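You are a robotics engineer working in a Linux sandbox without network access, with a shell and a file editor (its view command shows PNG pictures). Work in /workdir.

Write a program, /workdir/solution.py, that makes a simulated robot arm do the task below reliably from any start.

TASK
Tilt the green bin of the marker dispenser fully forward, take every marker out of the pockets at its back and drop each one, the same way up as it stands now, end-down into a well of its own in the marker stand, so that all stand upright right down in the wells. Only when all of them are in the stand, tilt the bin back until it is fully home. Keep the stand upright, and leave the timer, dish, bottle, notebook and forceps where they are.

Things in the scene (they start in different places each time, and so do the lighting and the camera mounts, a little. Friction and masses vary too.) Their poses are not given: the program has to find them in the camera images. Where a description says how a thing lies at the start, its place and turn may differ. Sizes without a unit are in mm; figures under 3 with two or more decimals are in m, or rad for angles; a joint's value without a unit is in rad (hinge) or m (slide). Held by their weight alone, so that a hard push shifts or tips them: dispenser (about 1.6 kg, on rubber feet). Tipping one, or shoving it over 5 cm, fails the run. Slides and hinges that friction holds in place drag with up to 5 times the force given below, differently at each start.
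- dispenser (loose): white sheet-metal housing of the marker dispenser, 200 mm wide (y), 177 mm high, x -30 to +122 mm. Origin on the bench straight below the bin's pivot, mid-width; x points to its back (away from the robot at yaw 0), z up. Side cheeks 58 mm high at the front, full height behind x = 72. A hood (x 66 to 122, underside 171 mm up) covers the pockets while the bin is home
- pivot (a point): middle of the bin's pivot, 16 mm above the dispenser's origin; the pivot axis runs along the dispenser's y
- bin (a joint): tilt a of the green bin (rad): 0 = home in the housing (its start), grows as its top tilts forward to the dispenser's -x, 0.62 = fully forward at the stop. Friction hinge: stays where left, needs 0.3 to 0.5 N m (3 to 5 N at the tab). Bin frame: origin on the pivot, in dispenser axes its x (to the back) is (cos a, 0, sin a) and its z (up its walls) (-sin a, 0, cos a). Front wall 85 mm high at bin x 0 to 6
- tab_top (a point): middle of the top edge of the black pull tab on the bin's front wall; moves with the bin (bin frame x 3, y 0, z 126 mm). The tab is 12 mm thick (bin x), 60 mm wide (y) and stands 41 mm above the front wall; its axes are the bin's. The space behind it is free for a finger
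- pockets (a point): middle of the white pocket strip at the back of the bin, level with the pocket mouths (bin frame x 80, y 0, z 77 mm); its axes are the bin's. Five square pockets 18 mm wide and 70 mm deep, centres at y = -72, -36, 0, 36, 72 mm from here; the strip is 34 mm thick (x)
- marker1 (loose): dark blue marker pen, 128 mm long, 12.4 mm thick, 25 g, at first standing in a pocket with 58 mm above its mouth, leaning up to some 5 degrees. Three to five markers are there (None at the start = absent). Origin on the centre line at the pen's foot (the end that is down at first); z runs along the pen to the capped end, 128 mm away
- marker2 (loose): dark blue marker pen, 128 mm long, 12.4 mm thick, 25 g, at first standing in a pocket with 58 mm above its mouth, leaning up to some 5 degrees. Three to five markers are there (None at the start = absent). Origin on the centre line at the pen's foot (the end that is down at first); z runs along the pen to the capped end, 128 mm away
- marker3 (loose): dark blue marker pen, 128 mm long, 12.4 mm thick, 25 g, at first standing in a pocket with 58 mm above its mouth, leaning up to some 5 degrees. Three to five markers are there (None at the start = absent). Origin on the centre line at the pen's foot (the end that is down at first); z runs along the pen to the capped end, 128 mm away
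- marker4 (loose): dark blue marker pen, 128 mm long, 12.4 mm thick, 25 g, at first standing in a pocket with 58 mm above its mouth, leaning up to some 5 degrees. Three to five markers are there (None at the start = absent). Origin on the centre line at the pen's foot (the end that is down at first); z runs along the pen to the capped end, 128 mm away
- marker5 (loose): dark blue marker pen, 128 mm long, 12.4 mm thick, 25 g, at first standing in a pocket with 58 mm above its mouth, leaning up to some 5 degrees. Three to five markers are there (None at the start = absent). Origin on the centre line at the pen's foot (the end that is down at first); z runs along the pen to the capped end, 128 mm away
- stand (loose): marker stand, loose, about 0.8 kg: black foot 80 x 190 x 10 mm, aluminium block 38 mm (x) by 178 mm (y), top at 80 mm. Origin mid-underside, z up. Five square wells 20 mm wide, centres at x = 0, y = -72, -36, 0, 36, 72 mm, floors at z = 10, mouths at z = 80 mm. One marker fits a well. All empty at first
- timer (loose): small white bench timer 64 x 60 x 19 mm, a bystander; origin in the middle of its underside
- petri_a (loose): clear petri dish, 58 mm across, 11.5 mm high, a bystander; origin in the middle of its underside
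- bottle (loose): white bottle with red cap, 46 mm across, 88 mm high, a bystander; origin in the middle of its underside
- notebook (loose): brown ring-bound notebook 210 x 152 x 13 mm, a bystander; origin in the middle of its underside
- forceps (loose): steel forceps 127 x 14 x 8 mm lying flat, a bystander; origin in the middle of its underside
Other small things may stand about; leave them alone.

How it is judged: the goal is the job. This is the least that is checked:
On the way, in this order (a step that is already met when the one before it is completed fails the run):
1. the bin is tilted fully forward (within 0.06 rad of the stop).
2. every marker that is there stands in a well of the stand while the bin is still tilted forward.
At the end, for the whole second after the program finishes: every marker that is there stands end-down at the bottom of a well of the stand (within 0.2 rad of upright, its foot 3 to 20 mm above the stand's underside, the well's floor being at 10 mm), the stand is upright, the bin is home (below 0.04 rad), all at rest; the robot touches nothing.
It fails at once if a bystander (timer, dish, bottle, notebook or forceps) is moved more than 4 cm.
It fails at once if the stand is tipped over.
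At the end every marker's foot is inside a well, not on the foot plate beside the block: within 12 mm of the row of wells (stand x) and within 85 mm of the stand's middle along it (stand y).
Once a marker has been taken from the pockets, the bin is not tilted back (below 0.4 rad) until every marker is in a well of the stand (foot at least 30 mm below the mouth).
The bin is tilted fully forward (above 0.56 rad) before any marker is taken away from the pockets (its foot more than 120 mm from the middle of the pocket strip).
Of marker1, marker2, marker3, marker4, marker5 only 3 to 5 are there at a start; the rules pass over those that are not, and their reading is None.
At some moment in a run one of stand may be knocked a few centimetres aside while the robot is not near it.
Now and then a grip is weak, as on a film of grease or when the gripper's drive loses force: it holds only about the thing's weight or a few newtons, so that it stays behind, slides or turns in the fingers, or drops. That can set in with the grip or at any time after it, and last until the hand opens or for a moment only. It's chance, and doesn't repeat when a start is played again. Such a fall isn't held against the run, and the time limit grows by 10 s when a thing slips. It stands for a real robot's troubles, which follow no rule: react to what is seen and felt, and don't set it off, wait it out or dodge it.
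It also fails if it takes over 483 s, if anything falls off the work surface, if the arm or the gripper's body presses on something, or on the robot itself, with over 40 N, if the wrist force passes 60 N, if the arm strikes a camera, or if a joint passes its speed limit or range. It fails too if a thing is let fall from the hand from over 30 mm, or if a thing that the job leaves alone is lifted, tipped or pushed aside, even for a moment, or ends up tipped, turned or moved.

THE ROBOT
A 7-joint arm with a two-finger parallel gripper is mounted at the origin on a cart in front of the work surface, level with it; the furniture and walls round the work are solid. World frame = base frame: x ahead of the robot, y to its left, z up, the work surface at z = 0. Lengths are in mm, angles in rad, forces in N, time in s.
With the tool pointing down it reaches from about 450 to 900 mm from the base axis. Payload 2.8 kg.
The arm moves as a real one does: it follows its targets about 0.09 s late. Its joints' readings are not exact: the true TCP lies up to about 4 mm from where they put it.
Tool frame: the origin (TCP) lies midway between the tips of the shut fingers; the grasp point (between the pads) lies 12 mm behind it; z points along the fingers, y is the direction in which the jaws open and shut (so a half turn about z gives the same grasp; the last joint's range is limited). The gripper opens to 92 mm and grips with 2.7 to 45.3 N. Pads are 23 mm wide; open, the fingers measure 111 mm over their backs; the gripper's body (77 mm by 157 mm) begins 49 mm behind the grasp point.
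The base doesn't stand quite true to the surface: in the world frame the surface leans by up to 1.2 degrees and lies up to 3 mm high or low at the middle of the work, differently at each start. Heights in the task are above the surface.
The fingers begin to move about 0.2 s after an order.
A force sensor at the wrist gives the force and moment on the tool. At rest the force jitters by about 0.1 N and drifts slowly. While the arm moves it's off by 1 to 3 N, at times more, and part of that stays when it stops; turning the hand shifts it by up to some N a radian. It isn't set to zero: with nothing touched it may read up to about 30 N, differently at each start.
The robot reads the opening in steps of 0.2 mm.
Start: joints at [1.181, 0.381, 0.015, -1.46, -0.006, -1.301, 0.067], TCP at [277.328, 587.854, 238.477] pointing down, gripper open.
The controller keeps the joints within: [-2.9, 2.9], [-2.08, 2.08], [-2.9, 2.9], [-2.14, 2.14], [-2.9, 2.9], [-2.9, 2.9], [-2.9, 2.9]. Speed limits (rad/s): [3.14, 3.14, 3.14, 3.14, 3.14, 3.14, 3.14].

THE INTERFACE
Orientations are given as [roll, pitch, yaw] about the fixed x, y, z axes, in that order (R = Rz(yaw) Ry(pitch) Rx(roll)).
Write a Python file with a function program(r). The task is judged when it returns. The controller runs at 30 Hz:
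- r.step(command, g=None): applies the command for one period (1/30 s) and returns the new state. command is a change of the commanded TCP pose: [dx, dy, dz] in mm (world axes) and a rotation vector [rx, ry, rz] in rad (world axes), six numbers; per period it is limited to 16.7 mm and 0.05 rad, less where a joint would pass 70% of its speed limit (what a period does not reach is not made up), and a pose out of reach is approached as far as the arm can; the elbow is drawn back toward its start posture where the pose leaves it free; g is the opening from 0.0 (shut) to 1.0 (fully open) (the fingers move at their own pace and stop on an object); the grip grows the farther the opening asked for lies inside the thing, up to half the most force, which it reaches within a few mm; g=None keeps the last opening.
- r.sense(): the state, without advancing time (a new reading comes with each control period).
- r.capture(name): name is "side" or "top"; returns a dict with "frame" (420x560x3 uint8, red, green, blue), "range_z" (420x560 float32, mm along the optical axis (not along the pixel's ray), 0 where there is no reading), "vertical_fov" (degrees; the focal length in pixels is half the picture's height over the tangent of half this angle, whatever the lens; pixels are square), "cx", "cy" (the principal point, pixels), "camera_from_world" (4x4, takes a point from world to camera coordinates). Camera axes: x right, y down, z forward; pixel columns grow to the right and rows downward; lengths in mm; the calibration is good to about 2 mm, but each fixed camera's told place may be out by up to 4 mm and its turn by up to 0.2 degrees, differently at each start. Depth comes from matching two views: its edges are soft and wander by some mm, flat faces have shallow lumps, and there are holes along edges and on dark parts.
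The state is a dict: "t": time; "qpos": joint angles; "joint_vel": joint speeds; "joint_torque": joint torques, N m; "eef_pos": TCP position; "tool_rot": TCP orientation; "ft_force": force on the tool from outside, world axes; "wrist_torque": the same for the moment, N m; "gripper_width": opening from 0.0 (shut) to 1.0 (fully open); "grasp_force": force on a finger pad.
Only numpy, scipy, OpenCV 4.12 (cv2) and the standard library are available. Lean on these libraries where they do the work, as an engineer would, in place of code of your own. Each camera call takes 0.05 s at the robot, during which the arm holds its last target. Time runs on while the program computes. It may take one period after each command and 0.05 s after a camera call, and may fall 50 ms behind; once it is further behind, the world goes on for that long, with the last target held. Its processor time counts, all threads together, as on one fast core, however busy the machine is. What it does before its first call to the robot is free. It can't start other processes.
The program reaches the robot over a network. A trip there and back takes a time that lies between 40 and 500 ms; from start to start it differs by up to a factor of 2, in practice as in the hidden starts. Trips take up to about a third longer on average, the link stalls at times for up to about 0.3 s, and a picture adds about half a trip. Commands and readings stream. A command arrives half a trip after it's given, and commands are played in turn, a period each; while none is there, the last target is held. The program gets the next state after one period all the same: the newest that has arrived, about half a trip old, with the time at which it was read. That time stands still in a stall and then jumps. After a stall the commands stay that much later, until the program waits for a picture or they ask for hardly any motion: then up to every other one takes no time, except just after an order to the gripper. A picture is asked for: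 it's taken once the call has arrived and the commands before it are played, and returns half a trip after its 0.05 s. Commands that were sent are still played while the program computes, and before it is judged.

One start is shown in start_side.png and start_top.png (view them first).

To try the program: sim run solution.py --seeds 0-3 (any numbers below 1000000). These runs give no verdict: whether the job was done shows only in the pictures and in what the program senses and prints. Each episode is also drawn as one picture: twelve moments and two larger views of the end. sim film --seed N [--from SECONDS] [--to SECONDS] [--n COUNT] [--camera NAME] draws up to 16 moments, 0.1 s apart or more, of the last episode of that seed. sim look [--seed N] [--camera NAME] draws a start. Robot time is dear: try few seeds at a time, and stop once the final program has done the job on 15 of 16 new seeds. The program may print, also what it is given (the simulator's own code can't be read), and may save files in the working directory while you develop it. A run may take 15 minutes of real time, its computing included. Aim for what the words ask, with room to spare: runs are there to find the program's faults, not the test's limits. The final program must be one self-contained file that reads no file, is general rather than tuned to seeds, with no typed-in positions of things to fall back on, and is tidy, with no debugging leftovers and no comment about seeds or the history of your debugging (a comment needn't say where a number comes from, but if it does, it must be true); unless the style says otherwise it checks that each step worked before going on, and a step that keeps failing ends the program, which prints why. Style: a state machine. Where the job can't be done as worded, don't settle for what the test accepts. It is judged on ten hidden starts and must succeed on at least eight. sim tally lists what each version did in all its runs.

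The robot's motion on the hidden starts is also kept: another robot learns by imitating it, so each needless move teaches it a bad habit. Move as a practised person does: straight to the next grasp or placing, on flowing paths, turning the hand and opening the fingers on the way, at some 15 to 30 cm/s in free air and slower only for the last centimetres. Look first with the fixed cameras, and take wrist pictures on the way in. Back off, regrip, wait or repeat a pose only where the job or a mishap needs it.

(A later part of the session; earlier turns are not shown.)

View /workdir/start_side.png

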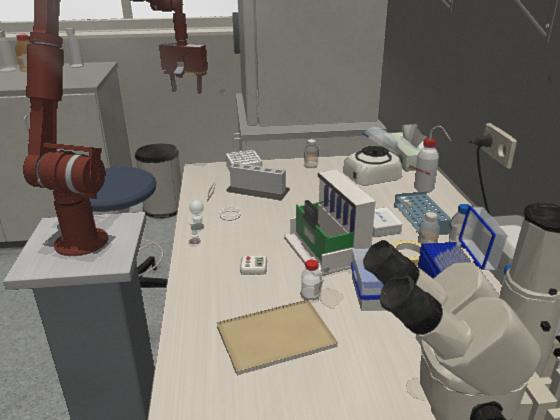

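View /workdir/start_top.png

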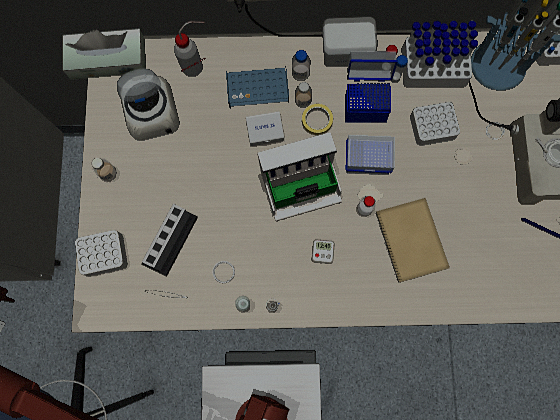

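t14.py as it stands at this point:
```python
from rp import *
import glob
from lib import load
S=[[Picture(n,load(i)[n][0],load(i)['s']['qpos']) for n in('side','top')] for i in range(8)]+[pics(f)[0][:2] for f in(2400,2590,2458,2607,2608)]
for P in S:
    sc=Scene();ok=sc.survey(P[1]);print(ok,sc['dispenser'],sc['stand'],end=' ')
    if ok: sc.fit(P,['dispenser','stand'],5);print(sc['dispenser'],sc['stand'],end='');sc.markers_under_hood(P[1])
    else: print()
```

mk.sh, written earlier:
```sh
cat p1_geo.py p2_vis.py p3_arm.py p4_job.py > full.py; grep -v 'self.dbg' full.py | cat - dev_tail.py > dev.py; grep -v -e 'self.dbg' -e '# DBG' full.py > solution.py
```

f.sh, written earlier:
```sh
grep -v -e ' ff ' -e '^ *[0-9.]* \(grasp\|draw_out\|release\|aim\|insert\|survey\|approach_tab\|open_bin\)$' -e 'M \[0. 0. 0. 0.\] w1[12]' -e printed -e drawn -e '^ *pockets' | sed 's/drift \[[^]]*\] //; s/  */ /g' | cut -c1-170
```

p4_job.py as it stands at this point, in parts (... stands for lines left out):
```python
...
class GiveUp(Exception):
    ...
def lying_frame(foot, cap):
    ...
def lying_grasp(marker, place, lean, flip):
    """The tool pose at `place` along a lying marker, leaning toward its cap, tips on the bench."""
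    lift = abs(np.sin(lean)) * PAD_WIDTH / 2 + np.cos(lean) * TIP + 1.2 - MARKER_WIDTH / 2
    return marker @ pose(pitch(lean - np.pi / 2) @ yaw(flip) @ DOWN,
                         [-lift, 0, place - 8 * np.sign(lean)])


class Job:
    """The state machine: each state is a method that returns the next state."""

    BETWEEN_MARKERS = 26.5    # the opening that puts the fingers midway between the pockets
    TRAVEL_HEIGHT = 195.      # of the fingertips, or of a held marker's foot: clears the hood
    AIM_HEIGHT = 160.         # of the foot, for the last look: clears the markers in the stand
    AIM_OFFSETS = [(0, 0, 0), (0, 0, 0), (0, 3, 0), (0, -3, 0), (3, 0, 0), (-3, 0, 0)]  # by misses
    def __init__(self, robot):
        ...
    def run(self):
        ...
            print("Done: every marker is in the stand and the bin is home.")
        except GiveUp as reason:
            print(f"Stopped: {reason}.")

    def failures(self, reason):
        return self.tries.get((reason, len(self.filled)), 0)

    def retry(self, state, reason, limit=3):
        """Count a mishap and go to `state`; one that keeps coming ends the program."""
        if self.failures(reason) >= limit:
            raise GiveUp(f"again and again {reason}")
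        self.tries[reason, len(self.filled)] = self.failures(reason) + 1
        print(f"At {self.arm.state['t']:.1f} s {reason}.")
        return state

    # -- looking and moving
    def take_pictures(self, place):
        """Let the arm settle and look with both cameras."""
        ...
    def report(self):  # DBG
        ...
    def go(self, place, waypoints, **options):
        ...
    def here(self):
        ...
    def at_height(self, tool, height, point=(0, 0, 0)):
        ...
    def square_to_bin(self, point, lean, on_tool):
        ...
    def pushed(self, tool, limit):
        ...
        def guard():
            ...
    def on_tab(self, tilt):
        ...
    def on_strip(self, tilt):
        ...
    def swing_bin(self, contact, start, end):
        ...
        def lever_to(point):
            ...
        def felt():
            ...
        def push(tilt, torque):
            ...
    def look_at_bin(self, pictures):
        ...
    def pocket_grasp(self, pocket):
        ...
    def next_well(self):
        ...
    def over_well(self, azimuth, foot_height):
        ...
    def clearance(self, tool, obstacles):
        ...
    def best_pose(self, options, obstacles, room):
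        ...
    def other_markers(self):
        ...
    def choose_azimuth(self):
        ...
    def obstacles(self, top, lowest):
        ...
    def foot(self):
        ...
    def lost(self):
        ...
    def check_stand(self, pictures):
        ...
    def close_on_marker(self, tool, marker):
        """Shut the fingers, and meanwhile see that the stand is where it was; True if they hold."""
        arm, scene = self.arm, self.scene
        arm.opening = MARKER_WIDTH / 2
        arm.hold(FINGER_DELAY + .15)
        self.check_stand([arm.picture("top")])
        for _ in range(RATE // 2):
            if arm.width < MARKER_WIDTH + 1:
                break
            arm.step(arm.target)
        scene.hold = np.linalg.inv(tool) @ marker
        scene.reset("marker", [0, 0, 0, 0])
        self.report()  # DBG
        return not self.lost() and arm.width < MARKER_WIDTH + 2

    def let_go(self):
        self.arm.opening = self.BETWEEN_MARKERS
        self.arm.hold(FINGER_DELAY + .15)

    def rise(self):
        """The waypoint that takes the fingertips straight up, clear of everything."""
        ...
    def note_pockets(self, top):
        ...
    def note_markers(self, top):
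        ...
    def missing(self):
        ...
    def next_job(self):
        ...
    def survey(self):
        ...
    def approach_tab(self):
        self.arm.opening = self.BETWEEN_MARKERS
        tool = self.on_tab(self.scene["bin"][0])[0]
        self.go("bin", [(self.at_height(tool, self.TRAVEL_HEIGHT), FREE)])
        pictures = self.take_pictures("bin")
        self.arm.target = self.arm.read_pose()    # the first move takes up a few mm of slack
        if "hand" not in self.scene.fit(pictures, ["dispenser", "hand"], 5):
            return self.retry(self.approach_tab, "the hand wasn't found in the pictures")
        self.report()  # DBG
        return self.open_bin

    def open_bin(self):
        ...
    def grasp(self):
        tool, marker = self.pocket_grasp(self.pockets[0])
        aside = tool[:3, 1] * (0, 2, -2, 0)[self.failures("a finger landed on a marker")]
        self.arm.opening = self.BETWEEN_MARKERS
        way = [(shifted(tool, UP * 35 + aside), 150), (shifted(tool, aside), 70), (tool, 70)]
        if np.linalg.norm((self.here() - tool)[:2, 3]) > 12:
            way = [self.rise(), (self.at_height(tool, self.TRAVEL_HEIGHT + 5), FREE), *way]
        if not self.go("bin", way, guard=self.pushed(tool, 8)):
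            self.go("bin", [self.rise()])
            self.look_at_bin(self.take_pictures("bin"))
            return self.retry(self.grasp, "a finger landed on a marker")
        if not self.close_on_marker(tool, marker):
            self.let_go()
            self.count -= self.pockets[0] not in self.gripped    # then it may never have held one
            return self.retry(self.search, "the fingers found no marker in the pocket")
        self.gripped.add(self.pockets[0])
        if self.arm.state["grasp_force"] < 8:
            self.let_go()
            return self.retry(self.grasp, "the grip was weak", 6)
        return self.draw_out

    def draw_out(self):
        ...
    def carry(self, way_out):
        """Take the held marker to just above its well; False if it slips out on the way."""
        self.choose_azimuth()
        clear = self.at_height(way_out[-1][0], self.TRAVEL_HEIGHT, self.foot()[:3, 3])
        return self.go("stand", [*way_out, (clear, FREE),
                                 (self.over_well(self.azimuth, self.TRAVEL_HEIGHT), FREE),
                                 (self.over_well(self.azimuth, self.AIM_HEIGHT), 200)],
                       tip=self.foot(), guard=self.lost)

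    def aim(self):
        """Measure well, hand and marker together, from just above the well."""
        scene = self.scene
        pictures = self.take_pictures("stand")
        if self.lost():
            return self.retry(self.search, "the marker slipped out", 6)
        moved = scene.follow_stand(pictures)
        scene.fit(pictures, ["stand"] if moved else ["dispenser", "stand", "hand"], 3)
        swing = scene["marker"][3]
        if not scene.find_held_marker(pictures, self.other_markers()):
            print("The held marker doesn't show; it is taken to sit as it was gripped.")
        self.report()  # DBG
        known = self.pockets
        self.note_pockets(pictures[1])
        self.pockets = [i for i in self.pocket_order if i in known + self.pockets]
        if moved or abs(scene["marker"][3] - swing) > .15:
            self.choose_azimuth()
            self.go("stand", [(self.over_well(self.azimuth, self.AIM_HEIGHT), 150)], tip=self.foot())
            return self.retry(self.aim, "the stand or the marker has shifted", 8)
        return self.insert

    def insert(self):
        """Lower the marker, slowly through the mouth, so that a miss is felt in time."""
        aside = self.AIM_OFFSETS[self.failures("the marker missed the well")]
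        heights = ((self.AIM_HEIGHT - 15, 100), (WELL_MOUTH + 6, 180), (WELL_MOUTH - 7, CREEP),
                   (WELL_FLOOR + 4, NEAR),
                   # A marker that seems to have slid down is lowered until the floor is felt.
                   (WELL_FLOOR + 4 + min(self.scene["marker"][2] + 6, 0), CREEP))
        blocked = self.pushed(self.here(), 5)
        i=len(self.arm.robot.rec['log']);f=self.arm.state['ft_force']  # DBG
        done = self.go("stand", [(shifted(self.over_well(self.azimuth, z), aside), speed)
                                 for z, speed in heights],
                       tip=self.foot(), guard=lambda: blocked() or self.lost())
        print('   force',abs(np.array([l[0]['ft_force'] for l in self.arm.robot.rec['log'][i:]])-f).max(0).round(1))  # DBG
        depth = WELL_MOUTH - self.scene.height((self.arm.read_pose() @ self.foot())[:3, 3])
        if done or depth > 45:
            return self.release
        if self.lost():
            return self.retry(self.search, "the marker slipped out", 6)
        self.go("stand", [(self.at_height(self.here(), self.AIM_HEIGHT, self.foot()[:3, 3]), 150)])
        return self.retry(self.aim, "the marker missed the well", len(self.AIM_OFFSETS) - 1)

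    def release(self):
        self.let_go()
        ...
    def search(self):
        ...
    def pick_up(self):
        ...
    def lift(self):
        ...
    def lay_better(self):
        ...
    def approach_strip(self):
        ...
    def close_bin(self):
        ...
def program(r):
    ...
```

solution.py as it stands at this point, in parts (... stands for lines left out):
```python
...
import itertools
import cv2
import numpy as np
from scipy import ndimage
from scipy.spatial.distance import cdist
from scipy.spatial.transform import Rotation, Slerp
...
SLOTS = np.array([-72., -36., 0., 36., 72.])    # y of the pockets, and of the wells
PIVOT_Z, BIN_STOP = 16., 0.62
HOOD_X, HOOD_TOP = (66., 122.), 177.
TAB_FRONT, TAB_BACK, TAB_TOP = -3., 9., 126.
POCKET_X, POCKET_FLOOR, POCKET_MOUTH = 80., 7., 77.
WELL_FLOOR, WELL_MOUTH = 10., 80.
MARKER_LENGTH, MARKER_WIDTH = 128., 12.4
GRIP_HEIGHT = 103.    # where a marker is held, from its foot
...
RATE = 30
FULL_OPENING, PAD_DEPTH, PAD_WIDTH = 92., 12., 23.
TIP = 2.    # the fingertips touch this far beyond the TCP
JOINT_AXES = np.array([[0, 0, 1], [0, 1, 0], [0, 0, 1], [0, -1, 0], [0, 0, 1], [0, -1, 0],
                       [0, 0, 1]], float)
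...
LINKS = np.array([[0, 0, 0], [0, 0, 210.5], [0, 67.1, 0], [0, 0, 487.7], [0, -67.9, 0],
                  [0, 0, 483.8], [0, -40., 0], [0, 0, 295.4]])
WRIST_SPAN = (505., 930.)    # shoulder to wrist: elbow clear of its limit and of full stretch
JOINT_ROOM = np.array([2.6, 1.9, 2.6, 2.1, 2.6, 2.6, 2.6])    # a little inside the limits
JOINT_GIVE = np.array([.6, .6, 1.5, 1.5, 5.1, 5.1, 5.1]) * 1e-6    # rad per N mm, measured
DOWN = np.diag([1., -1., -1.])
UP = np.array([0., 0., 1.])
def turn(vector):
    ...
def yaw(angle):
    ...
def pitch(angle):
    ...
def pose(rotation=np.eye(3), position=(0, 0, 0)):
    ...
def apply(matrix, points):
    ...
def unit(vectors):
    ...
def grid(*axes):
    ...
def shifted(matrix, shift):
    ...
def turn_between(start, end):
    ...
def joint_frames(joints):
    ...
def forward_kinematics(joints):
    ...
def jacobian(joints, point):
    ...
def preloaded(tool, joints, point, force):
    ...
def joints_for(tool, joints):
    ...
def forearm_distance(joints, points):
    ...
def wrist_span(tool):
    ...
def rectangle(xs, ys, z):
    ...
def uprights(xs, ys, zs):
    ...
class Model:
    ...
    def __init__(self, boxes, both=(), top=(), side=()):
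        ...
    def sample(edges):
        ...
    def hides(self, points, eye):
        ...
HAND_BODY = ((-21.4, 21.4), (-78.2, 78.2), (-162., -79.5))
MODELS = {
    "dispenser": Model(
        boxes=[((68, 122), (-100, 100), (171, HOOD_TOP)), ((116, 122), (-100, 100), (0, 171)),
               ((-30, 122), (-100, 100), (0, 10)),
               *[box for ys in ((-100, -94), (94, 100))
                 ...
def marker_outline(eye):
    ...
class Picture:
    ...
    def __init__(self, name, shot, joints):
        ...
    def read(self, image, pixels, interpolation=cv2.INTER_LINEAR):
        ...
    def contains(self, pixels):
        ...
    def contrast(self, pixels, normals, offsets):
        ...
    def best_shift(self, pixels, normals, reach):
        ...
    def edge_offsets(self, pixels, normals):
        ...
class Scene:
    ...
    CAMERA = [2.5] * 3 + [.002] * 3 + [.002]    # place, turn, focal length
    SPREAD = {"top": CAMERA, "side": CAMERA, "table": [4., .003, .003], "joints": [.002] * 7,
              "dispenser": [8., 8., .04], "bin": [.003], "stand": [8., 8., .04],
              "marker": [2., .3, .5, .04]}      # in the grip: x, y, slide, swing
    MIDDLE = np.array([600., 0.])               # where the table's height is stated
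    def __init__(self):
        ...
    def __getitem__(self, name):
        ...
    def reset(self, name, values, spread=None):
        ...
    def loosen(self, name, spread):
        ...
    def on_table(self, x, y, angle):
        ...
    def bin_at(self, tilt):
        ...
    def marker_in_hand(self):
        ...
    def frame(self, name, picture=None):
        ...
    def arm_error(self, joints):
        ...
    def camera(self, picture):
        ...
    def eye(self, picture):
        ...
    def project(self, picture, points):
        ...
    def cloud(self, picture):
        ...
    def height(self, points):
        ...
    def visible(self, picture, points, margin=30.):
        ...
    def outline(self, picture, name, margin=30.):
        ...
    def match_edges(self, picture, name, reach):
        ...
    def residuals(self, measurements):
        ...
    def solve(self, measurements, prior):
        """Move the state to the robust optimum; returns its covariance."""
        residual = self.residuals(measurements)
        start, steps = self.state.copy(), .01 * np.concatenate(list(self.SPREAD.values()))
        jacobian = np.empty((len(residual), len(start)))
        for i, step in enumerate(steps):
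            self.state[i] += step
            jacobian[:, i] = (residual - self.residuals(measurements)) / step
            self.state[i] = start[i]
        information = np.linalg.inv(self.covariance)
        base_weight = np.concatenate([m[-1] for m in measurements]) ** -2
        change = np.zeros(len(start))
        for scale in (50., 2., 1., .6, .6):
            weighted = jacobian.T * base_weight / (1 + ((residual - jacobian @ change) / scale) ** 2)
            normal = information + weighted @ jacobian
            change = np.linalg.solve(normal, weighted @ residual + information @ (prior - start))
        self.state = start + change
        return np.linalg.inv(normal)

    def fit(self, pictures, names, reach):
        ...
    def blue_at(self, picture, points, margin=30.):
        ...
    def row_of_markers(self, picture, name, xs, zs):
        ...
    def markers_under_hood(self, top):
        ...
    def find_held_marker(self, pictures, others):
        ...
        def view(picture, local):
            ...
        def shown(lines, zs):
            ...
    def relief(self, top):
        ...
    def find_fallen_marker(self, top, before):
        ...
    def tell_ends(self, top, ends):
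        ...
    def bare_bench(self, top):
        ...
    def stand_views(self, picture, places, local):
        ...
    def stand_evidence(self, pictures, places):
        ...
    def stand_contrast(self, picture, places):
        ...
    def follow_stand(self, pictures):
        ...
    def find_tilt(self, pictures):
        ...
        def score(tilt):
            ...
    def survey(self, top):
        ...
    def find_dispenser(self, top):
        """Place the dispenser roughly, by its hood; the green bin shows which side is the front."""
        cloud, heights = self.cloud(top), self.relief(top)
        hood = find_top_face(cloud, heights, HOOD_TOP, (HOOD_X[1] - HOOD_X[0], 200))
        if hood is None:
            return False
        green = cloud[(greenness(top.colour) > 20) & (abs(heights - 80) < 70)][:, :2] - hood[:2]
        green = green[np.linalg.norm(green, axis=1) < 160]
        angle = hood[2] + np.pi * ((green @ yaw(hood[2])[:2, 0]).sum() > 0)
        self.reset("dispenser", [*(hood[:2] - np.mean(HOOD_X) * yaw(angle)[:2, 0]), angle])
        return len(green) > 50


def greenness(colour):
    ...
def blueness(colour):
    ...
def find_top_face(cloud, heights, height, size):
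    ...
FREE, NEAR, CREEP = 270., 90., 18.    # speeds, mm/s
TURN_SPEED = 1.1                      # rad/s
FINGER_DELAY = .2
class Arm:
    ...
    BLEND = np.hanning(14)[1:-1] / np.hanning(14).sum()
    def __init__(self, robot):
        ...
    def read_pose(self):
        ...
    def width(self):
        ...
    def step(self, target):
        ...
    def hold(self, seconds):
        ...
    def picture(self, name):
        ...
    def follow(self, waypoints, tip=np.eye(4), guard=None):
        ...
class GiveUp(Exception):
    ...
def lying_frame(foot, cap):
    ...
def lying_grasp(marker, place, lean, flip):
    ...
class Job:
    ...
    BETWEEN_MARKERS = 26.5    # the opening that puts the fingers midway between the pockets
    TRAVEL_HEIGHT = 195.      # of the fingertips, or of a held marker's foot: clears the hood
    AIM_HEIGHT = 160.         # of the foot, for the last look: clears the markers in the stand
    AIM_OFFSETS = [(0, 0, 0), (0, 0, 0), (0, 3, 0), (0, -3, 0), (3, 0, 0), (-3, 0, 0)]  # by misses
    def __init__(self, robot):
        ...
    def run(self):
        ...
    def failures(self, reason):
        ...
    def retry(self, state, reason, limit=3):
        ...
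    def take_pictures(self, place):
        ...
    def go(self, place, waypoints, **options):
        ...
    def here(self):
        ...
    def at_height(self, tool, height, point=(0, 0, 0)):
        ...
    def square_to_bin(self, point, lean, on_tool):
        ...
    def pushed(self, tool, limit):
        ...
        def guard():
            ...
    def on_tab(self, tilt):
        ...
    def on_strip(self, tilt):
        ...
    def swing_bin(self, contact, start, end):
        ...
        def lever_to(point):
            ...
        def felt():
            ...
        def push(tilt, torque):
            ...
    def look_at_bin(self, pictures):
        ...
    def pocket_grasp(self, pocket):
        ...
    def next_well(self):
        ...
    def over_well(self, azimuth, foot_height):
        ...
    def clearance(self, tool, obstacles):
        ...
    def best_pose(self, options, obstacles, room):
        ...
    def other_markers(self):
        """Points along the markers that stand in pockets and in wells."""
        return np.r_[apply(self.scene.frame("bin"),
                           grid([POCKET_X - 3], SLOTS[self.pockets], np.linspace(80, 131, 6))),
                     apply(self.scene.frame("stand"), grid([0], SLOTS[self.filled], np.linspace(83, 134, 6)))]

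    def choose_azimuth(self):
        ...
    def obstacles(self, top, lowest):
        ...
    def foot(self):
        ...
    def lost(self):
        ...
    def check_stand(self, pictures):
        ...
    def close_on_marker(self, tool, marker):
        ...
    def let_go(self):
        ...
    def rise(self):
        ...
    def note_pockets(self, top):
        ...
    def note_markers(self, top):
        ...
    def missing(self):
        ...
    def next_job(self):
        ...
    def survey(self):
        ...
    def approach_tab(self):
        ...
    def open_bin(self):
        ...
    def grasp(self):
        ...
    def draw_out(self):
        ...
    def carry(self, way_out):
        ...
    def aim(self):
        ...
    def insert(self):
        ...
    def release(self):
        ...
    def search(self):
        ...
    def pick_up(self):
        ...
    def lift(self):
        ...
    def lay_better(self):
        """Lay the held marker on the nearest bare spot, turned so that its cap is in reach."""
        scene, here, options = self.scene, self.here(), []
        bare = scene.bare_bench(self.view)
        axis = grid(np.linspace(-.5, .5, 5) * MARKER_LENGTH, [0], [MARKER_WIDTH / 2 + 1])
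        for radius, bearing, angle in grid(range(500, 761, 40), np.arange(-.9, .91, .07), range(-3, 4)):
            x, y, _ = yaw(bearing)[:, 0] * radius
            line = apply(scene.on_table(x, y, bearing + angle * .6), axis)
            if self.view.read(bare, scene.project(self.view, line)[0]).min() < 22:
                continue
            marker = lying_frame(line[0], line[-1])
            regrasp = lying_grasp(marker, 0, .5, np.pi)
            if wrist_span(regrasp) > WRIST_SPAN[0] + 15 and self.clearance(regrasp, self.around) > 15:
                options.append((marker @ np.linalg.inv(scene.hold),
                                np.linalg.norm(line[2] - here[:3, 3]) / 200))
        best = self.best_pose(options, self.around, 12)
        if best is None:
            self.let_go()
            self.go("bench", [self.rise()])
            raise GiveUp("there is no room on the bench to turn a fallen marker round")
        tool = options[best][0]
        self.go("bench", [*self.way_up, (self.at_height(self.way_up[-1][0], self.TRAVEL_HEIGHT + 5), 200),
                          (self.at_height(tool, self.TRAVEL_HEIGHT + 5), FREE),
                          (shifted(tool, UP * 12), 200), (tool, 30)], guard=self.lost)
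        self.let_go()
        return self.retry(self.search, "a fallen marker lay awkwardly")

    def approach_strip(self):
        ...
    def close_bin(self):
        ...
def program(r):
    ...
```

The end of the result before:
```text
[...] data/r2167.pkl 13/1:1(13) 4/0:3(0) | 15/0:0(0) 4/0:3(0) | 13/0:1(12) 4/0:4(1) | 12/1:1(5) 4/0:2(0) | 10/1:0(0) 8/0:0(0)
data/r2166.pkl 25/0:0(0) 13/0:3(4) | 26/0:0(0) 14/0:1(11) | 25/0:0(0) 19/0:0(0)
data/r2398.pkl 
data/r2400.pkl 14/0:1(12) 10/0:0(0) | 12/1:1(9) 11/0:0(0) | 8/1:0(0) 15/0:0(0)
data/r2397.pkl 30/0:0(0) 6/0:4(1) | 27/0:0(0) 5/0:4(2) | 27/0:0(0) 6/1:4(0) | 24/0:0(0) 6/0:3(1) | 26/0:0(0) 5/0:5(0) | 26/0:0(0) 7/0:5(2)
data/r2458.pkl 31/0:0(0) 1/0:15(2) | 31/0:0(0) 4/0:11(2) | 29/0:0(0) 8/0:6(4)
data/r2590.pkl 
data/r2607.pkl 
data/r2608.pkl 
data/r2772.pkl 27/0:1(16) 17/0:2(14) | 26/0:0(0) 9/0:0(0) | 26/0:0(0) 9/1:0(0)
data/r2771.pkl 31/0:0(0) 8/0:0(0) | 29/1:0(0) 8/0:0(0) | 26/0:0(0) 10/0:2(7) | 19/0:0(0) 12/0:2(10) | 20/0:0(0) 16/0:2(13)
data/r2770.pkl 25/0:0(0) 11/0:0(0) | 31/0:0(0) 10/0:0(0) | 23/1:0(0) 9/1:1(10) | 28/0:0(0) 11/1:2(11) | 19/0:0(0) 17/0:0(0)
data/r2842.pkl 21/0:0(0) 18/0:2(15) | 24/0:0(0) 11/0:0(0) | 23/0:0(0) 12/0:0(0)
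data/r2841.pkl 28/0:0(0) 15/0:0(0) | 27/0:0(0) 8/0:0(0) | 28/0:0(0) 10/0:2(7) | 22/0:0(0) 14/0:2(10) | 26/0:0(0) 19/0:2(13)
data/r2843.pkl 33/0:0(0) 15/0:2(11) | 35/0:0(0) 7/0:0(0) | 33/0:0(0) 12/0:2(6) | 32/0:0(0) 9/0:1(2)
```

```bash
cd /workdir && cat > t16.py <<'E'
import glob,os,pickle,numpy as np,itertools
for f in sorted(glob.glob('data/r*.pkl'),key=os.path.getmtime)[-30:]:
    L=pickle.load(open(f,'rb'))['log']
    for k,g in itertools.groupby(L,key=lambda l:l[2] is not None and 5<l[2]*92<7):
        g=list(g)
        if k and len(g)>20:
            F=np.array([l[0]['grasp_force'] for l in g]);W=np.array([l[0]['gripper_width']*92 for l in g]);T=np.array([l[0]['t'] for l in g])
            i=np.argmax(F>1)+4
            if i<len(F) and (F[i:].min()<18): print(f,'%.1f-%.1f'%(T[0],T[-1]),'\n  ',F[::6].round(0),'\n  ',W[::6].round(1))
E
python3 t16.py
```

```text
data/r2076.pkl 16.6-17.3 
   [23. 23.  0.  0.] 
   [11.8 11.8 15.1 15.9]
data/r2166.pkl 16.7-17.4 
   [23. 23.  0.  0.] 
   [11.8 11.8 14.8 15.9]
data/r2166.pkl 24.0-30.3 
   [ 0.  5. 23. 23. 23. 23. 23. 23. 23. 23. 23. 23. 23. 23. 23. 23. 23. 23.
 23. 23. 23. 23. 23. 23. 23. 23. 23. 23.] 
   [26.5 26.5 11.4 11.4 11.4 11.2 11.2 11.2 11.2 11.2 11.2 11.2 11.2 11.2
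 11.2 11.2 11.2 11.2 11.2 11.2 11.2 11.2 11.2 11.2 11.2 11.2 11.2 11.2]
data/r2166.pkl 38.2-43.9 
   [ 0.  1. 23. 23. 23. 23. 23. 23. 23. 23. 23. 23. 23. 23. 23. 23. 23. 23.
 23. 23. 23. 23. 23. 23. 23.] 
   [26.5 26.5 11.8 11.8 11.8 11.8 11.8 11.8 11.8 11.8 11.8 11.8 11.8 11.8
 11.8 11.8 11.8 11.8 11.8 11.8 11.8 11.8 11.8 11.8 11.8]
data/r2400.pkl 43.0-51.0 
   [ 0.  1. 23. 23. 23. 26. 25. 24. 24. 23. 23. 23. 23. 23. 23. 23. 23. 23.
 23. 23. 23. 23. 23. 23. 23. 23. 23. 23. 23. 23. 23. 23. 23.] 
   [26.5 26.5 11.7 11.7 11.7 11.5 11.5 11.5 11.5 11.5 11.5 11.5 11.5 11.5
 11.5 11.5 11.5 11.5 11.5 11.5 11.5 11.5 11.5 11.5 11.5 11.5 11.5 11.5
 11.5 11.5 11.5 11.5 11.5]
data/r2397.pkl 16.9-17.6 
   [23. 23.  0.  0.] 
   [11.8 11.8 14.7 15.9]
data/r2397.pkl 29.8-36.1 
   [ 0.  4. 23. 23. 23. 23. 27. 28. 26. 24. 23. 23. 23. 23. 23. 23. 23. 23.
 23. 23. 23. 23. 23. 23. 23. 23. 23.] 
   [26.5 26.5 11.4 11.4 11.4 11.4 11.2 11.2 11.2 11.2 11.2 11.2 11.2 11.2
 11.2 11.2 11.2 11.2 11.2 11.2 11.2 11.2 11.2 11.2 11.2 11.2 11.2]
data/r2397.pkl 50.5-52.3 
   [ 0.  0. 18. 18. 18. 18.] 
   [26.5 26.5 11.8 11.8 11.8 11.8]
data/r2458.pkl 32.1-32.8 
   [23.  0.  0.  0.] 
   [12.  13.9 14.  10.4]
data/r2841.pkl 87.8-94.4 
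   [ 0.  0. 23. 23. 23. 23. 23. 23. 23. 23. 23. 23. 11.  8.  8.  8.  8.  8.
  8.  8.  8.  8.  8.  8.  8.] 
   [26.5 26.5 12.  12.  12.  12.  12.  12.  12.  12.  12.  12.  12.1 12.1
 12.1 12.1 12.1 12.1 12.1 12.1 12.1 12.1 12.1 12.1 12.1]
data/r2843.pkl 16.8-17.5 
   [23. 23.  0.  0.] 
   [12.  12.  15.3 13.1]
data/r2843.pkl 30.4-32.5 
   [0. 0. 2. 2. 2. 2. 2.] 
   [26.5 26.5 12.3 12.3 12.3 12.3 12.3]
data/r2843.pkl 76.8-83.9 
   [ 0.  0. 23. 23. 23. 23. 23. 23. 23. 23. 23. 23. 23. 23. 23. 23. 23. 23.
 23. 23. 23. 23. 23. 23. 23. 23.] 
   [26.5 26.5 12.  12.  12.  12.  12.  12.  12.  12.  11.8 11.8 11.8 11.8
 11.8 11.8 11.8 11.8 11.8 11.8 11.8 11.8 11.8 11.8 11.8 11.8]
```

```bash
cd /workdir && python3 - <<'E'
s=open('p4_job.py').read()
def rep(a,b):
    global s
    assert s.count(a)==1,a
    s=s.replace(a,b)
rep('''    def retry(self, state, reason, limit=3):
        """Count a mishap and go to `state`; one that keeps coming ends the program."""
''','''    def mishap(self, reason, limit):
        """Count a mishap; one that keeps coming ends the program."""
''')
rep('''s {reason}.")
        return state
''','''s {reason}.")

    def retry(self, state, reason, limit=3):
        self.mishap(reason, limit)
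        return state
''')
rep('''        for _ in range(RATE // 2):
            if arm.width < MARKER_WIDTH + 1:
                break
            arm.step(arm.target)
        scene.hold = np.linalg.inv(tool) @ marker
        scene.reset("marker", [0, 0, 0, 0])
        self.report()  # DBG
        return not self.lost() and arm.width < MARKER_WIDTH + 2
''','''        for _ in range(RATE // 2):
            if arm.width < MARKER_WIDTH + 1 and arm.state["grasp_force"] > self.FIRM_GRIP:
                break
            arm.step(arm.target)
        self.report()  # DBG
        if self.lost() or arm.width > MARKER_WIDTH + 2:
            return False
        if arm.state["grasp_force"] <= self.FIRM_GRIP:
            self.mishap("the grip was weak", 6)
            self.let_go()
            return self.close_on_marker(tool, marker)
        scene.hold = np.linalg.inv(tool) @ marker
        scene.reset("marker", [0, 0, 0, 0])
        return True
''')
rep('''        if self.arm.state["grasp_force"] < 8:
            self.let_go()
            return self.retry(self.grasp, "the grip was weak", 6)
''','')
rep('''    AIM_OFFSETS =''','''    FIRM_GRIP = 8.            # the least force on a pad with which a marker is lifted
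    AIM_OFFSETS =''')
rep('''        self.arm.opening = self.BETWEEN_MARKERS
        self.arm.hold(FINGER_DELAY + .15)
''','''        self.arm.opening = self.BETWEEN_MARKERS
        self.arm.hold(FINGER_DELAY + .07)
''')
rep('''            self.choose_azimuth()
            self.go("stand", [(self.over_well(self.azimuth, self.AIM_HEIGHT), 150)], tip=self.foot())
            return self.retry(self.aim, "the stand or the marker has shifted", 8)
''','''            return self.retry(self.line_up, "the stand or the marker has shifted", 8)
''')
rep('''        self.go("stand", [(self.at_height(self.here(), self.AIM_HEIGHT, self.foot()[:3, 3]), 150)])
        return self.retry(self.aim, "the marker missed the well", len(self.AIM_OFFSETS) - 1)

    def release(self):
''','''        return self.retry(self.line_up, "the marker missed the well", len(self.AIM_OFFSETS) - 1)

    def line_up(self):
        """Take the held marker straight up and back above its well."""
        self.choose_azimuth()
        up = self.at_height(self.here(), self.AIM_HEIGHT, self.foot()[:3, 3])
        self.go("stand", [(up, 150), (self.over_well(self.azimuth, self.AIM_HEIGHT), 150)],
                tip=self.foot())
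        return self.aim

    def release(self):
        """A marker lowered beside the block feels no different, so look before letting go."""
        if self.scene.follow_stand([self.arm.picture("side")]):
            return self.retry(self.line_up, "the stand or the marker has shifted", 8)
''')
open('p4_job.py','w').write(s)
E
sh mk.sh; cat dev.py inj1.py > devi.py; cat inj2.py; python3 t14.py | tail -14
```

```text
def INJECT(names,job,st,g):
    if st['left']>0:
        st['left']-=1;return 14/92
    if 'draw_out' in names and st['done']==0:
        st['n']+=1
        if st['n']==4: st['done']=1;st['left']=12;print('INJECT stay')
    if 'insert' in names and st['done']==1 and len(job.filled)==1:
        st['done']=2;st['left']=12;print('INJECT above well')
    return g
True [505.6  -51.75   5.88] [504.24 247.97   1.48] [504.06 -50.91   5.89] [503.31 250.95   1.47]   shade [ 58. -11.  -8.  -9.  57.]
True [524.98 121.48   0.2 ] [ 670.39 -140.88    1.82] [525.42 122.24   0.18] [ 671.4  -143.25    1.83]   shade [-7. -9. 62. -8. -8.]
True [ 497.9  -147.66    6.01] [506.84 143.76   1.61] [ 500.15 -146.79    6.01] [505.19 145.45   1.6 ]   shade [-5. 46. 45. -6. -9.]
True [489.38 146.72   0.16] [622.93 -67.56   2.37] [493.63 150.59   0.16] [625.87 -64.38   2.41]   shade [-8. 53. -8. -8. -7.]
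True [570.11  16.67   5.87] [568.68 319.59   2.51] [572.08  17.74   5.87] [569.29 321.51   2.51]   shade [-8. -9. -7. -8. 42.]
True [598.28 133.59   6.16] [640.24 -80.65   1.53] [596.86 136.92   6.17] [640.16 -78.45   1.47]   shade [-4. -2. -3. -5. -3.]
True [582.68 -93.95   6.23] [640.9  178.63   2.58] [582.76 -92.43   6.22] [643.27 181.99   2.58]   shade [20. 53. 21. 54. 22.]
True [515.05 213.69   6.27] [ 506.98 -109.3     2.81] [516.65 217.34   6.27] [ 506.25 -107.74    2.81]   shade [-4. 36. -3. 35. -3.]
True [494.52 -74.48   5.93] [581.14 205.42   2.94] [494.45 -79.41   5.96] [582.49 207.9    2.95]   shade [-4. -6. -5. 50. 47.]
True [581.43 188.8    5.97] [640.5  -55.34   2.24] [577.48 189.93   5.99] [639.5  -54.66   2.22]   shade [-6. -7. 41. -7. -6.]
True [580.   -76.42   6.16] [516.59 172.88   1.99] [579.69 -73.59   6.14] [517.44 173.91   1.99]   shade [ 9. 10. 89. 18. 93.]
True [537.52  95.52   0.03] [ 443.14 -141.06    2.88] [541.7   96.93   0.05] [ 448.65 -139.25    2.89]   shade [-10. -10.  -8.  -8.  -8.]
True [484.76 188.53   0.08] [ 505.   -115.12    0.04] [484.93 189.97   0.06] [ 504.83 -113.02    0.02]   shade [-6. -5. -5. -4. -4.]
```

```bash
cd /workdir && awk 'length>100{print FILENAME":"FNR": "length": "$0}' solution.py; python3 - <<'E'
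import ast,re
s=open('solution.py').read();t=ast.parse(s)
names=set()
for n in ast.walk(t):
    if isinstance(n,(ast.FunctionDef,ast.ClassDef)): names.add(n.name)
    if isinstance(n,ast.Name) and isinstance(n.ctx,ast.Store): names.add(n.id)
    if isinstance(n,ast.Attribute) and isinstance(n.ctx,ast.Store): names.add(n.attr)
    if isinstance(n,ast.alias): names.add(n.asname or n.name)
print([n for n in names if len(re.findall(r'\b'+n+r'\b',s))<2])
for f in ast.walk(t):
    if isinstance(f,ast.FunctionDef):
        st={n.id for n in ast.walk(f) if isinstance(n,ast.Name) and isinstance(n.ctx,ast.Store)}|{a.arg for a in f.args.args}
        ld={n.id for n in ast.walk(f) if isinstance(n,ast.Name) and isinstance(n.ctx,ast.Load)}
        if st-ld-{'_','self'}: print(f.name,st-ld)
print(re.findall(r'.*\n\n\n    def.*',s))
E
grep -n 'print' solution.py; python3 -m pyflakes solution.py
```

```text
solution.py:185: 101:         side=uprights((-19, 19), (-89, 89), (25, WELL_MOUTH)) + rectangle((-19, 19), (-89, 89), 10)),
solution.py:317: 102:         return forward_kinematics(joints) @ np.linalg.inv(forward_kinematics(joints + self["joints"]))
solution.py:322: 101:         return pose(turn(error[3:6]), error[:3]) @ picture.from_world, picture.focal * (1 + error[6])
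solution.py:341: 102:         return points[..., 2] - self["table"][0] - (points[..., :2] - self.MIDDLE) @ self["table"][1:]
solution.py:403: 101:             weighted = jacobian.T * base_weight / (1 + ((residual - jacobian @ change) / scale) ** 2)
solution.py:556: 107:                 against += (abs(picture.read(picture.depth, pixels, cv2.INTER_NEAREST) - depth) < 9).sum(1)
solution.py:585: 101:         self["stand"][:] += change[np.argmax(contrast - np.linalg.norm(change * [1, 1, 80], axis=1))]
solution.py:704: 103:         ticks = np.clip(np.arange(1 - lead, np.ceil(times[-1] * RATE) + lead + 1) / RATE, 0, times[-1])
solution.py:747: 101:         self.joints = {}        # as last read at the bin and at the stand, for the arm's error there
solution.py:802: 102:         """The hand, jaws along the bin and leaning toward its back, with a point of it at `point`."""
solution.py:941: 110:                      apply(self.scene.frame("stand"), grid([0], SLOTS[self.filled], np.linspace(83, 134, 6)))]
solution.py:1002: 101:         return self.at_height(tool, max(self.TRAVEL_HEIGHT + 5, self.scene.height(tool[:3, 3]))), 200
solution.py:1033: 104:         if not scene.survey(self.first_view) or len(scene.fit(pictures, ["dispenser", "stand"], 5)) < 2:
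solution.py:1039: 103:         self.pocket_order = slots[::-1] if dispenser[:3, 1] @ (stand - dispenser)[:3, 3] > 0 else slots
solution.py:1205: 101:         self.go("bench", [(shifted(tool, UP * 10), NEAR), (tool, CREEP)], guard=self.pushed(tool, 5))
solution.py:1221: 104:         for radius, bearing, angle in grid(range(500, 761, 40), np.arange(-.9, .91, .07), range(-3, 4)):
solution.py:1228: 102:             if wrist_span(regrasp) > WRIST_SPAN[0] + 15 and self.clearance(regrasp, self.around) > 15:
solution.py:1237: 106:         self.go("bench", [*self.way_up, (self.at_height(self.way_up[-1][0], self.TRAVEL_HEIGHT + 5), 200),
['__getitem__']
['        return pictures\n\n\n    def go(self, place, waypoints, **options):']
757:            print("Done: every marker is in the stand and the bin is home.")
759:            print(f"Stopped: {reason}.")
769:        print(f"At {self.arm.state['t']:.1f} s {reason}.")
1115:            print("The held marker doesn't show; it is taken to sit as it was gripped.")
1197:            print("A marker has fallen where the hand can't take it.")
```

```bash
cd /workdir && python3 - <<'E'
def edit(f,pairs):
    s=open(f).read()
    for a,b in pairs:
        assert s.count(a)==1,a
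        s=s.replace(a,b)
    open(f,'w').write(s)
edit('p2_vis.py',[
("(25, WELL_MOUTH)) + rectangle((-19, 19), (-89, 89), 10)),","(25, WELL_MOUTH))\n        + rectangle((-19, 19), (-89, 89), 10)),"),
("""        return forward_kinematics(joints) @ np.linalg.inv(forward_kinematics(joints + self["joints"]))
""","""        true_pose = forward_kinematics(joints + self["joints"])
        return forward_kinematics(joints) @ np.linalg.inv(true_pose)
"""),
("""        return pose(turn(error[3:6]), error[:3]) @ picture.from_world, picture.focal * (1 + error[6])
""","""        from_world = pose(turn(error[3:6]), error[:3]) @ picture.from_world
        return from_world, picture.focal * (1 + error[6])
"""),
("""        return points[..., 2] - self["table"][0] - (points[..., :2] - self.MIDDLE) @ self["table"][1:]
""","""        level, slope = self["table"][0], self["table"][1:]
        return points[..., 2] - level - (points[..., :2] - self.MIDDLE) @ slope
"""),
("""            weighted = jacobian.T * base_weight / (1 + ((residual - jacobian @ change) / scale) ** 2)
            normal = information + weighted @ jacobian
""","""            weighted = slopes.T * base_weight / (1 + ((residual - slopes @ change) / scale) ** 2)
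            normal = information + weighted @ slopes
"""),
("        jacobian = np.empty(","        slopes = np.empty("),
("            jacobian[:, i] =","            slopes[:, i] ="),
("""                against += (abs(picture.read(picture.depth, pixels, cv2.INTER_NEAREST) - depth) < 9).sum(1)
""","""                measured = picture.read(picture.depth, pixels, cv2.INTER_NEAREST) - depth
                against += (abs(measured) < 9).sum(1)
"""),
("""        self["stand"][:] += change[np.argmax(contrast - np.linalg.norm(change * [1, 1, 80], axis=1))]
""","""        distance = np.linalg.norm(change * [1, 1, 80], axis=1)
        self["stand"][:] += change[np.argmax(contrast - distance)]
"""),
("""        angle = hood[2] + np.pi""","""        if len(green) <= 50:
            return False
        angle = hood[2] + np.pi"""),
("        return len(green) > 50\n","        return True\n"),
])
edit('p3_arm.py',[
("""        ticks = np.clip(np.arange(1 - lead, np.ceil(times[-1] * RATE) + lead + 1) / RATE, 0, times[-1])
""","""        periods = np.arange(1 - lead, np.ceil(times[-1] * RATE) + lead + 1)
        ticks = np.clip(periods / RATE, 0, times[-1])
"""),
])
edit('p4_job.py',[
("# as last read at the bin and at the stand, for the arm's error there","# as last read at each place of work, for the arm's error there"),
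('''"""The hand, jaws along the bin and leaning toward its back, with a point of it at `point`."""''','''"""The hand, jaws along the bin and leaning toward its back, with `on_tool` at `point`."""'''),
("""        return pictures

    def report(self):  # DBG""","""        return pictures
  # DBG
    def report(self):  # DBG"""),
("""        return np.r_[apply(self.scene.frame("bin"),
                           grid([POCKET_X - 3], SLOTS[self.pockets], np.linspace(80, 131, 6))),
                     apply(self.scene.frame("stand"), grid([0], SLOTS[self.filled], np.linspace(83, 134, 6)))]
""","""        in_pockets = grid([POCKET_X - 3], SLOTS[self.pockets], np.linspace(80, 131, 6))
        in_wells = grid([0], SLOTS[self.filled], np.linspace(83, 134, 6))
        return np.r_[apply(self.scene.frame("bin"), in_pockets),
                     apply(self.scene.frame("stand"), in_wells)]
"""),
("""        return self.at_height(tool, max(self.TRAVEL_HEIGHT + 5, self.scene.height(tool[:3, 3]))), 200
""","""        height = max(self.TRAVEL_HEIGHT + 5, self.scene.height(tool[:3, 3]))
        return self.at_height(tool, height), 200
"""),
("""        if not scene.survey(self.first_view) or len(scene.fit(pictures, ["dispenser", "stand"], 5)) < 2:
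""","""        things = ["dispenser", "stand"]
        if not scene.survey(self.first_view) or scene.fit(pictures, things, 5) != set(things):
"""),
("""        self.pocket_order = slots[::-1] if dispenser[:3, 1] @ (stand - dispenser)[:3, 3] > 0 else slots
""","""        stand_side = dispenser[:3, 1] @ (stand - dispenser)[:3, 3]
        self.pocket_order = slots[::-1] if stand_side > 0 else slots
"""),
("""        self.go("bench", [(shifted(tool, UP * 10), NEAR), (tool, CREEP)], guard=self.pushed(tool, 5))
""","""        self.go("bench", [(shifted(tool, UP * 10), NEAR), (tool, CREEP)],
                guard=self.pushed(tool, 5))
"""),
("""        for radius, bearing, angle in grid(range(500, 761, 40), np.arange(-.9, .91, .07), range(-3, 4)):
""","""        spots = grid(range(500, 761, 40), np.arange(-.9, .91, .07), np.linspace(-1.8, 1.8, 7))
        for radius, bearing, angle in spots:
"""),
("bearing + angle * .6)","bearing + angle)"),
("""            if wrist_span(regrasp) > WRIST_SPAN[0] + 15 and self.clearance(regrasp, self.around) > 15:
""","""            in_reach = wrist_span(regrasp) > WRIST_SPAN[0] + 15
            if in_reach and self.clearance(regrasp, self.around) > 15:
"""),
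("""        self.go("bench", [*self.way_up, (self.at_height(self.way_up[-1][0], self.TRAVEL_HEIGHT + 5), 200),
                          (self.at_height(tool, self.TRAVEL_HEIGHT + 5), FREE),
""","""        height = self.TRAVEL_HEIGHT + 5
        self.go("bench", [*self.way_up, (self.at_height(self.way_up[-1][0], height), 200),
                          (self.at_height(tool, height), FREE),
"""),
])
E
sh mk.sh; awk 'length>100' solution.py; python3 -m py_compile solution.py; python3 t14.py | cut -c1-5 | sort | uniq -c; sim run dev.py --seeds 14-17 | sh f.sh
```

```text
     13 True 
seed 14: ran (80.99 s, 1.73 s of it while the program computed)
 peaks (forces smoothed over 0.04 s; joint_speed as a share of its limit): {'wrist_N': 40.67, 'joint_speed': 0.36}
 shade [-14. -14. -12. -16. -12.]
 [0, 1, 2, 3, 4] [4, 3, 2, 1, 0]
 err [-0.3 1.8 -0. ] D [587.08 158.47 6.11] S [598.73 -95.89 0.28] bin [0.] M [0. 0. 0. 0.] w26.5 f0.0
 hinge 1314
 err [-0.1 2. -0.1] D [587.86 159.48 6.1 ] S [598.85 -95.23 0.28] bin [0.61] M [0. 0. 0. 0.] w26.5 f0.0
 The held marker doesn't show; it is taken to sit as it was gripped.
 force [0.8 0.9 0.7]
 KNOCK [ 614.65486488 -149.99856865 0.289681 ]
 err [ 0.9 2. -0. ] D [588.13 160.05 6.1 ] S [ 615.13 -151.35 0.28] bin [0.609] M [ 0.88 -0.09 -2. -0.01] w11.8 f22.6
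 force [1. 0.8 0.8]
 err [-0.1 2.6 0. ] D [588.13 160.04 6.1 ] S [ 615.07 -151.32 0.28] bin [0.609] M [ 0.88 -0.09 -2. -0.01] w11.8 f22.6
 err [1. 2. 0.3] D [588.17 159.94 6.1 ] S [ 615.17 -151.33 0.28] bin [0.609] M [ 0.48 -0.04 0. -0.01] w11.8 f22.6
 force [0.9 1. 1.3]
 err [-0.1 2.6 0.4] D [588.16 159.93 6.1 ] S [ 615.17 -151.34 0.28] bin [0.609] M [ 0.48 -0.04 0. -0.01] w11.8 f22.6
 err [1.1 1.9 0.5] D [588.21 160.04 6.1 ] S [ 615.22 -151.4 0.28] bin [0.609] M [ 0.48 -0.02 0. -0. ] w11.8 f22.6
 force [1.1 0.6 1.1]
 err [-0.1 2.6 0.6] D [588.21 160.04 6.1 ] S [ 615.14 -151.37 0.28] bin [0.609] M [ 0.48 -0.02 -0. -0. ] w11.8 f22.6
 err [1.2 1.8 0.5] D [588.24 159.92 6.1 ] S [ 615.25 -151.47 0.28] bin [0.609] M [-0.91 0.04 -3. 0. ] w11.8 f22.6
 force [0.7 0.8 0.9]
 67.8 approach_strip
 err [0.3 2.1 0.4] D [587.41 159.67 6.11] S [ 615.26 -151.51 0.28] bin [0.598] M [-0.83 0.05 -3. 0. ] w26.5 f0.0
 wells [True, True, True, True, True]
 71.5 close_bin
 hinge 929
 err [0.3 2.4 0.3] D [588.14 159.92 6.1 ] S [ 615.29 -151.27 0.28] bin [0.008] M [-0.85 0.05 -3. 0. ] w0.5 f0.0
 Done: every marker is in the stand and the bin is home.
 saved data/r3174.pkl
seed 15: ran (56.25 s, 1.37 s of it while the program computed)
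 peaks (forces smoothed over 0.04 s; joint_speed as a share of its limit): {'wrist_N': 39.01, 'joint_speed': 0.29}
 shade [28. 31. 55. 31. 64.]
 [3, 1, 0] [4, 2, 0, 3, 1]
 err [-0.3 0.2 -0.4] D [563.84 -7.97 0.1 ] S [540.34 246.98 2.2 ] bin [0.] M [0. 0. 0. 0.] w26.5 f0.0
 hinge 1075
 err [-0.3 0.1 -0.4] D [563.91 -8.15 0.11] S [540.35 247.08 2.2 ] bin [0.604] M [0. 0. 0. 0.] w26.5 f0.0
 err [-0.1 -2.1 -0.4] D [563.13 -10.52 0.11] S [539.35 243.87 2.2 ] bin [0.603] M [0.75 0. 2. 0.01] w11.8 f22.6
 force [1.2 1. 1.2]
 err [-1.3 -2. -0.6] D [563.13 -10.55 0.11] S [539.41 244.06 2.21] bin [0.603] M [0.75 0. 2. 0.01] w11.8 f22.6
 err [ 0.2 -2.4 -0.7] D [563.16 -10.82 0.11] S [539.59 243.61 2.2 ] bin [0.602] M [0.86 0. 0. 0. ] w11.8 f22.6
 force [0.8 0.8 1.1]
 KNOCK [455.40019709 230.42653554 2.22240664]
 err [-1.4 -2.2 -0.7] D [563.16 -10.85 0.11] S [454.93 230.77 2.22] bin [0.602] M [0.86 0. 0. 0. ] w11.8 f22.6
 err [ 0.3 -2.3 -0.5] D [563.04 -10.9 0.11] S [454.93 230.72 2.22] bin [0.602] M [-0.06 0. 0. -0.01] w11.8 f22.6
 force [1. 1. 1.6]
 45.0 approach_strip
 err [-1.2 -1.7 -0.5] D [563.02 -10.68 0.11] S [454.76 231.27 2.22] bin [0.603] M [-0.03 0. 0. -0.01] w26.5 f0.0
 wells [None, False, False, False, None]
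 At 48.6 s not every marker is in the stand.
 48.6 search
 wells [False, False, False, False, None]
 fallen None
 wells [None, False, None, False, None]
 fallen None
 Stopped: a marker has fallen where it can't be seen or picked up.
 saved data/r3173.pkl
seed 16: ran (54.89 s, 1.27 s of it while the program computed)
 peaks (forces smoothed over 0.04 s; joint_speed as a share of its limit): {'wrist_N': 37.08, 'joint_speed': 0.22}
 shade [-6. 49. 48. -7. -5.]
 [0, 3, 4] [4, 2, 0, 3, 1]
 err [ 0.1 -0.1 -0.1] D [523.5 187.79 0.04] S [ 494.15 -150.03 1.72] bin [0.] M [0. 0. 0. 0.] w26.5 f0.0
 hinge 1267
 err [0.2 0.4 0. ] D [523.68 188.85 0.04] S [ 494.09 -149.19 1.72] bin [0.608] M [0. 0. 0. 0.] w26.5 f0.0
 err [1. 0.4 0.1] D [523.86 189.34 0.04] S [ 494.32 -148.21 1.72] bin [0.608] M [-0.65 0. 1. -0.03] w12.0 f22.6
 force [1. 1. 0.8]
 err [0.4 1.3 0.2] D [523.85 189.33 0.04] S [ 494.31 -148.09 1.71] bin [0.608] M [-0.65 0. 1. -0.03] w12.0 f22.6
 err [ 1. 0.5 -0.1] D [524.04 189.28 0.04] S [ 494.37 -147.93 1.72] bin [0.607] M [ 0.24 0. 0. -0.03] w12.0 f22.6
 force [1.6 1.4 1.5]
 err [0.3 1.3 0.1] D [524.04 189.28 0.04] S [ 494.35 -147.99 1.71] bin [0.607] M [ 0.24 0. 0. -0.03] w12.0 f22.6
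 err [ 0.9 0.7 -0.3] D [523.59 189.2 0.04] S [ 494.25 -148.02 1.71] bin [0.607] M [-0.18 0. 2. -0.03] w12.0 f22.6
 force [1. 0.8 2. ]
 42.5 approach_strip
 err [0.6 1. 0.1] D [523.89 189.77 0.04] S [ 494.18 -148.05 1.71] bin [0.61] M [-0.19 0. 2. -0.03] w26.5 f0.0
 wells [True, False, True, False, True]
 45.7 close_bin
 hinge 941
 err [0.6 1.3 0.1] D [523.93 189.23 0.04] S [ 494.36 -147.84 1.72] bin [0.005] M [-0.15 0. 2. -0.03] w0.5 f0.0
 Done: every marker is in the stand and the bin is home.
 saved data/r3172.pkl
seed 17: ran (6.03 s, 0.24 s of it while the program computed)
 peaks (forces smoothed over 0.04 s; joint_speed as a share of its limit): {'wrist_N': 0.01, 'joint_speed': 0.0}
 At 1.0 s the dispenser or the stand wasn't found.
 At 2.1 s the dispenser or the stand wasn't found.
 At 3.4 s the dispenser or the stand wasn't found.
 Stopped: again and again the dispenser or the stand wasn't found.
 saved data/r3175.pkl
4 run
```

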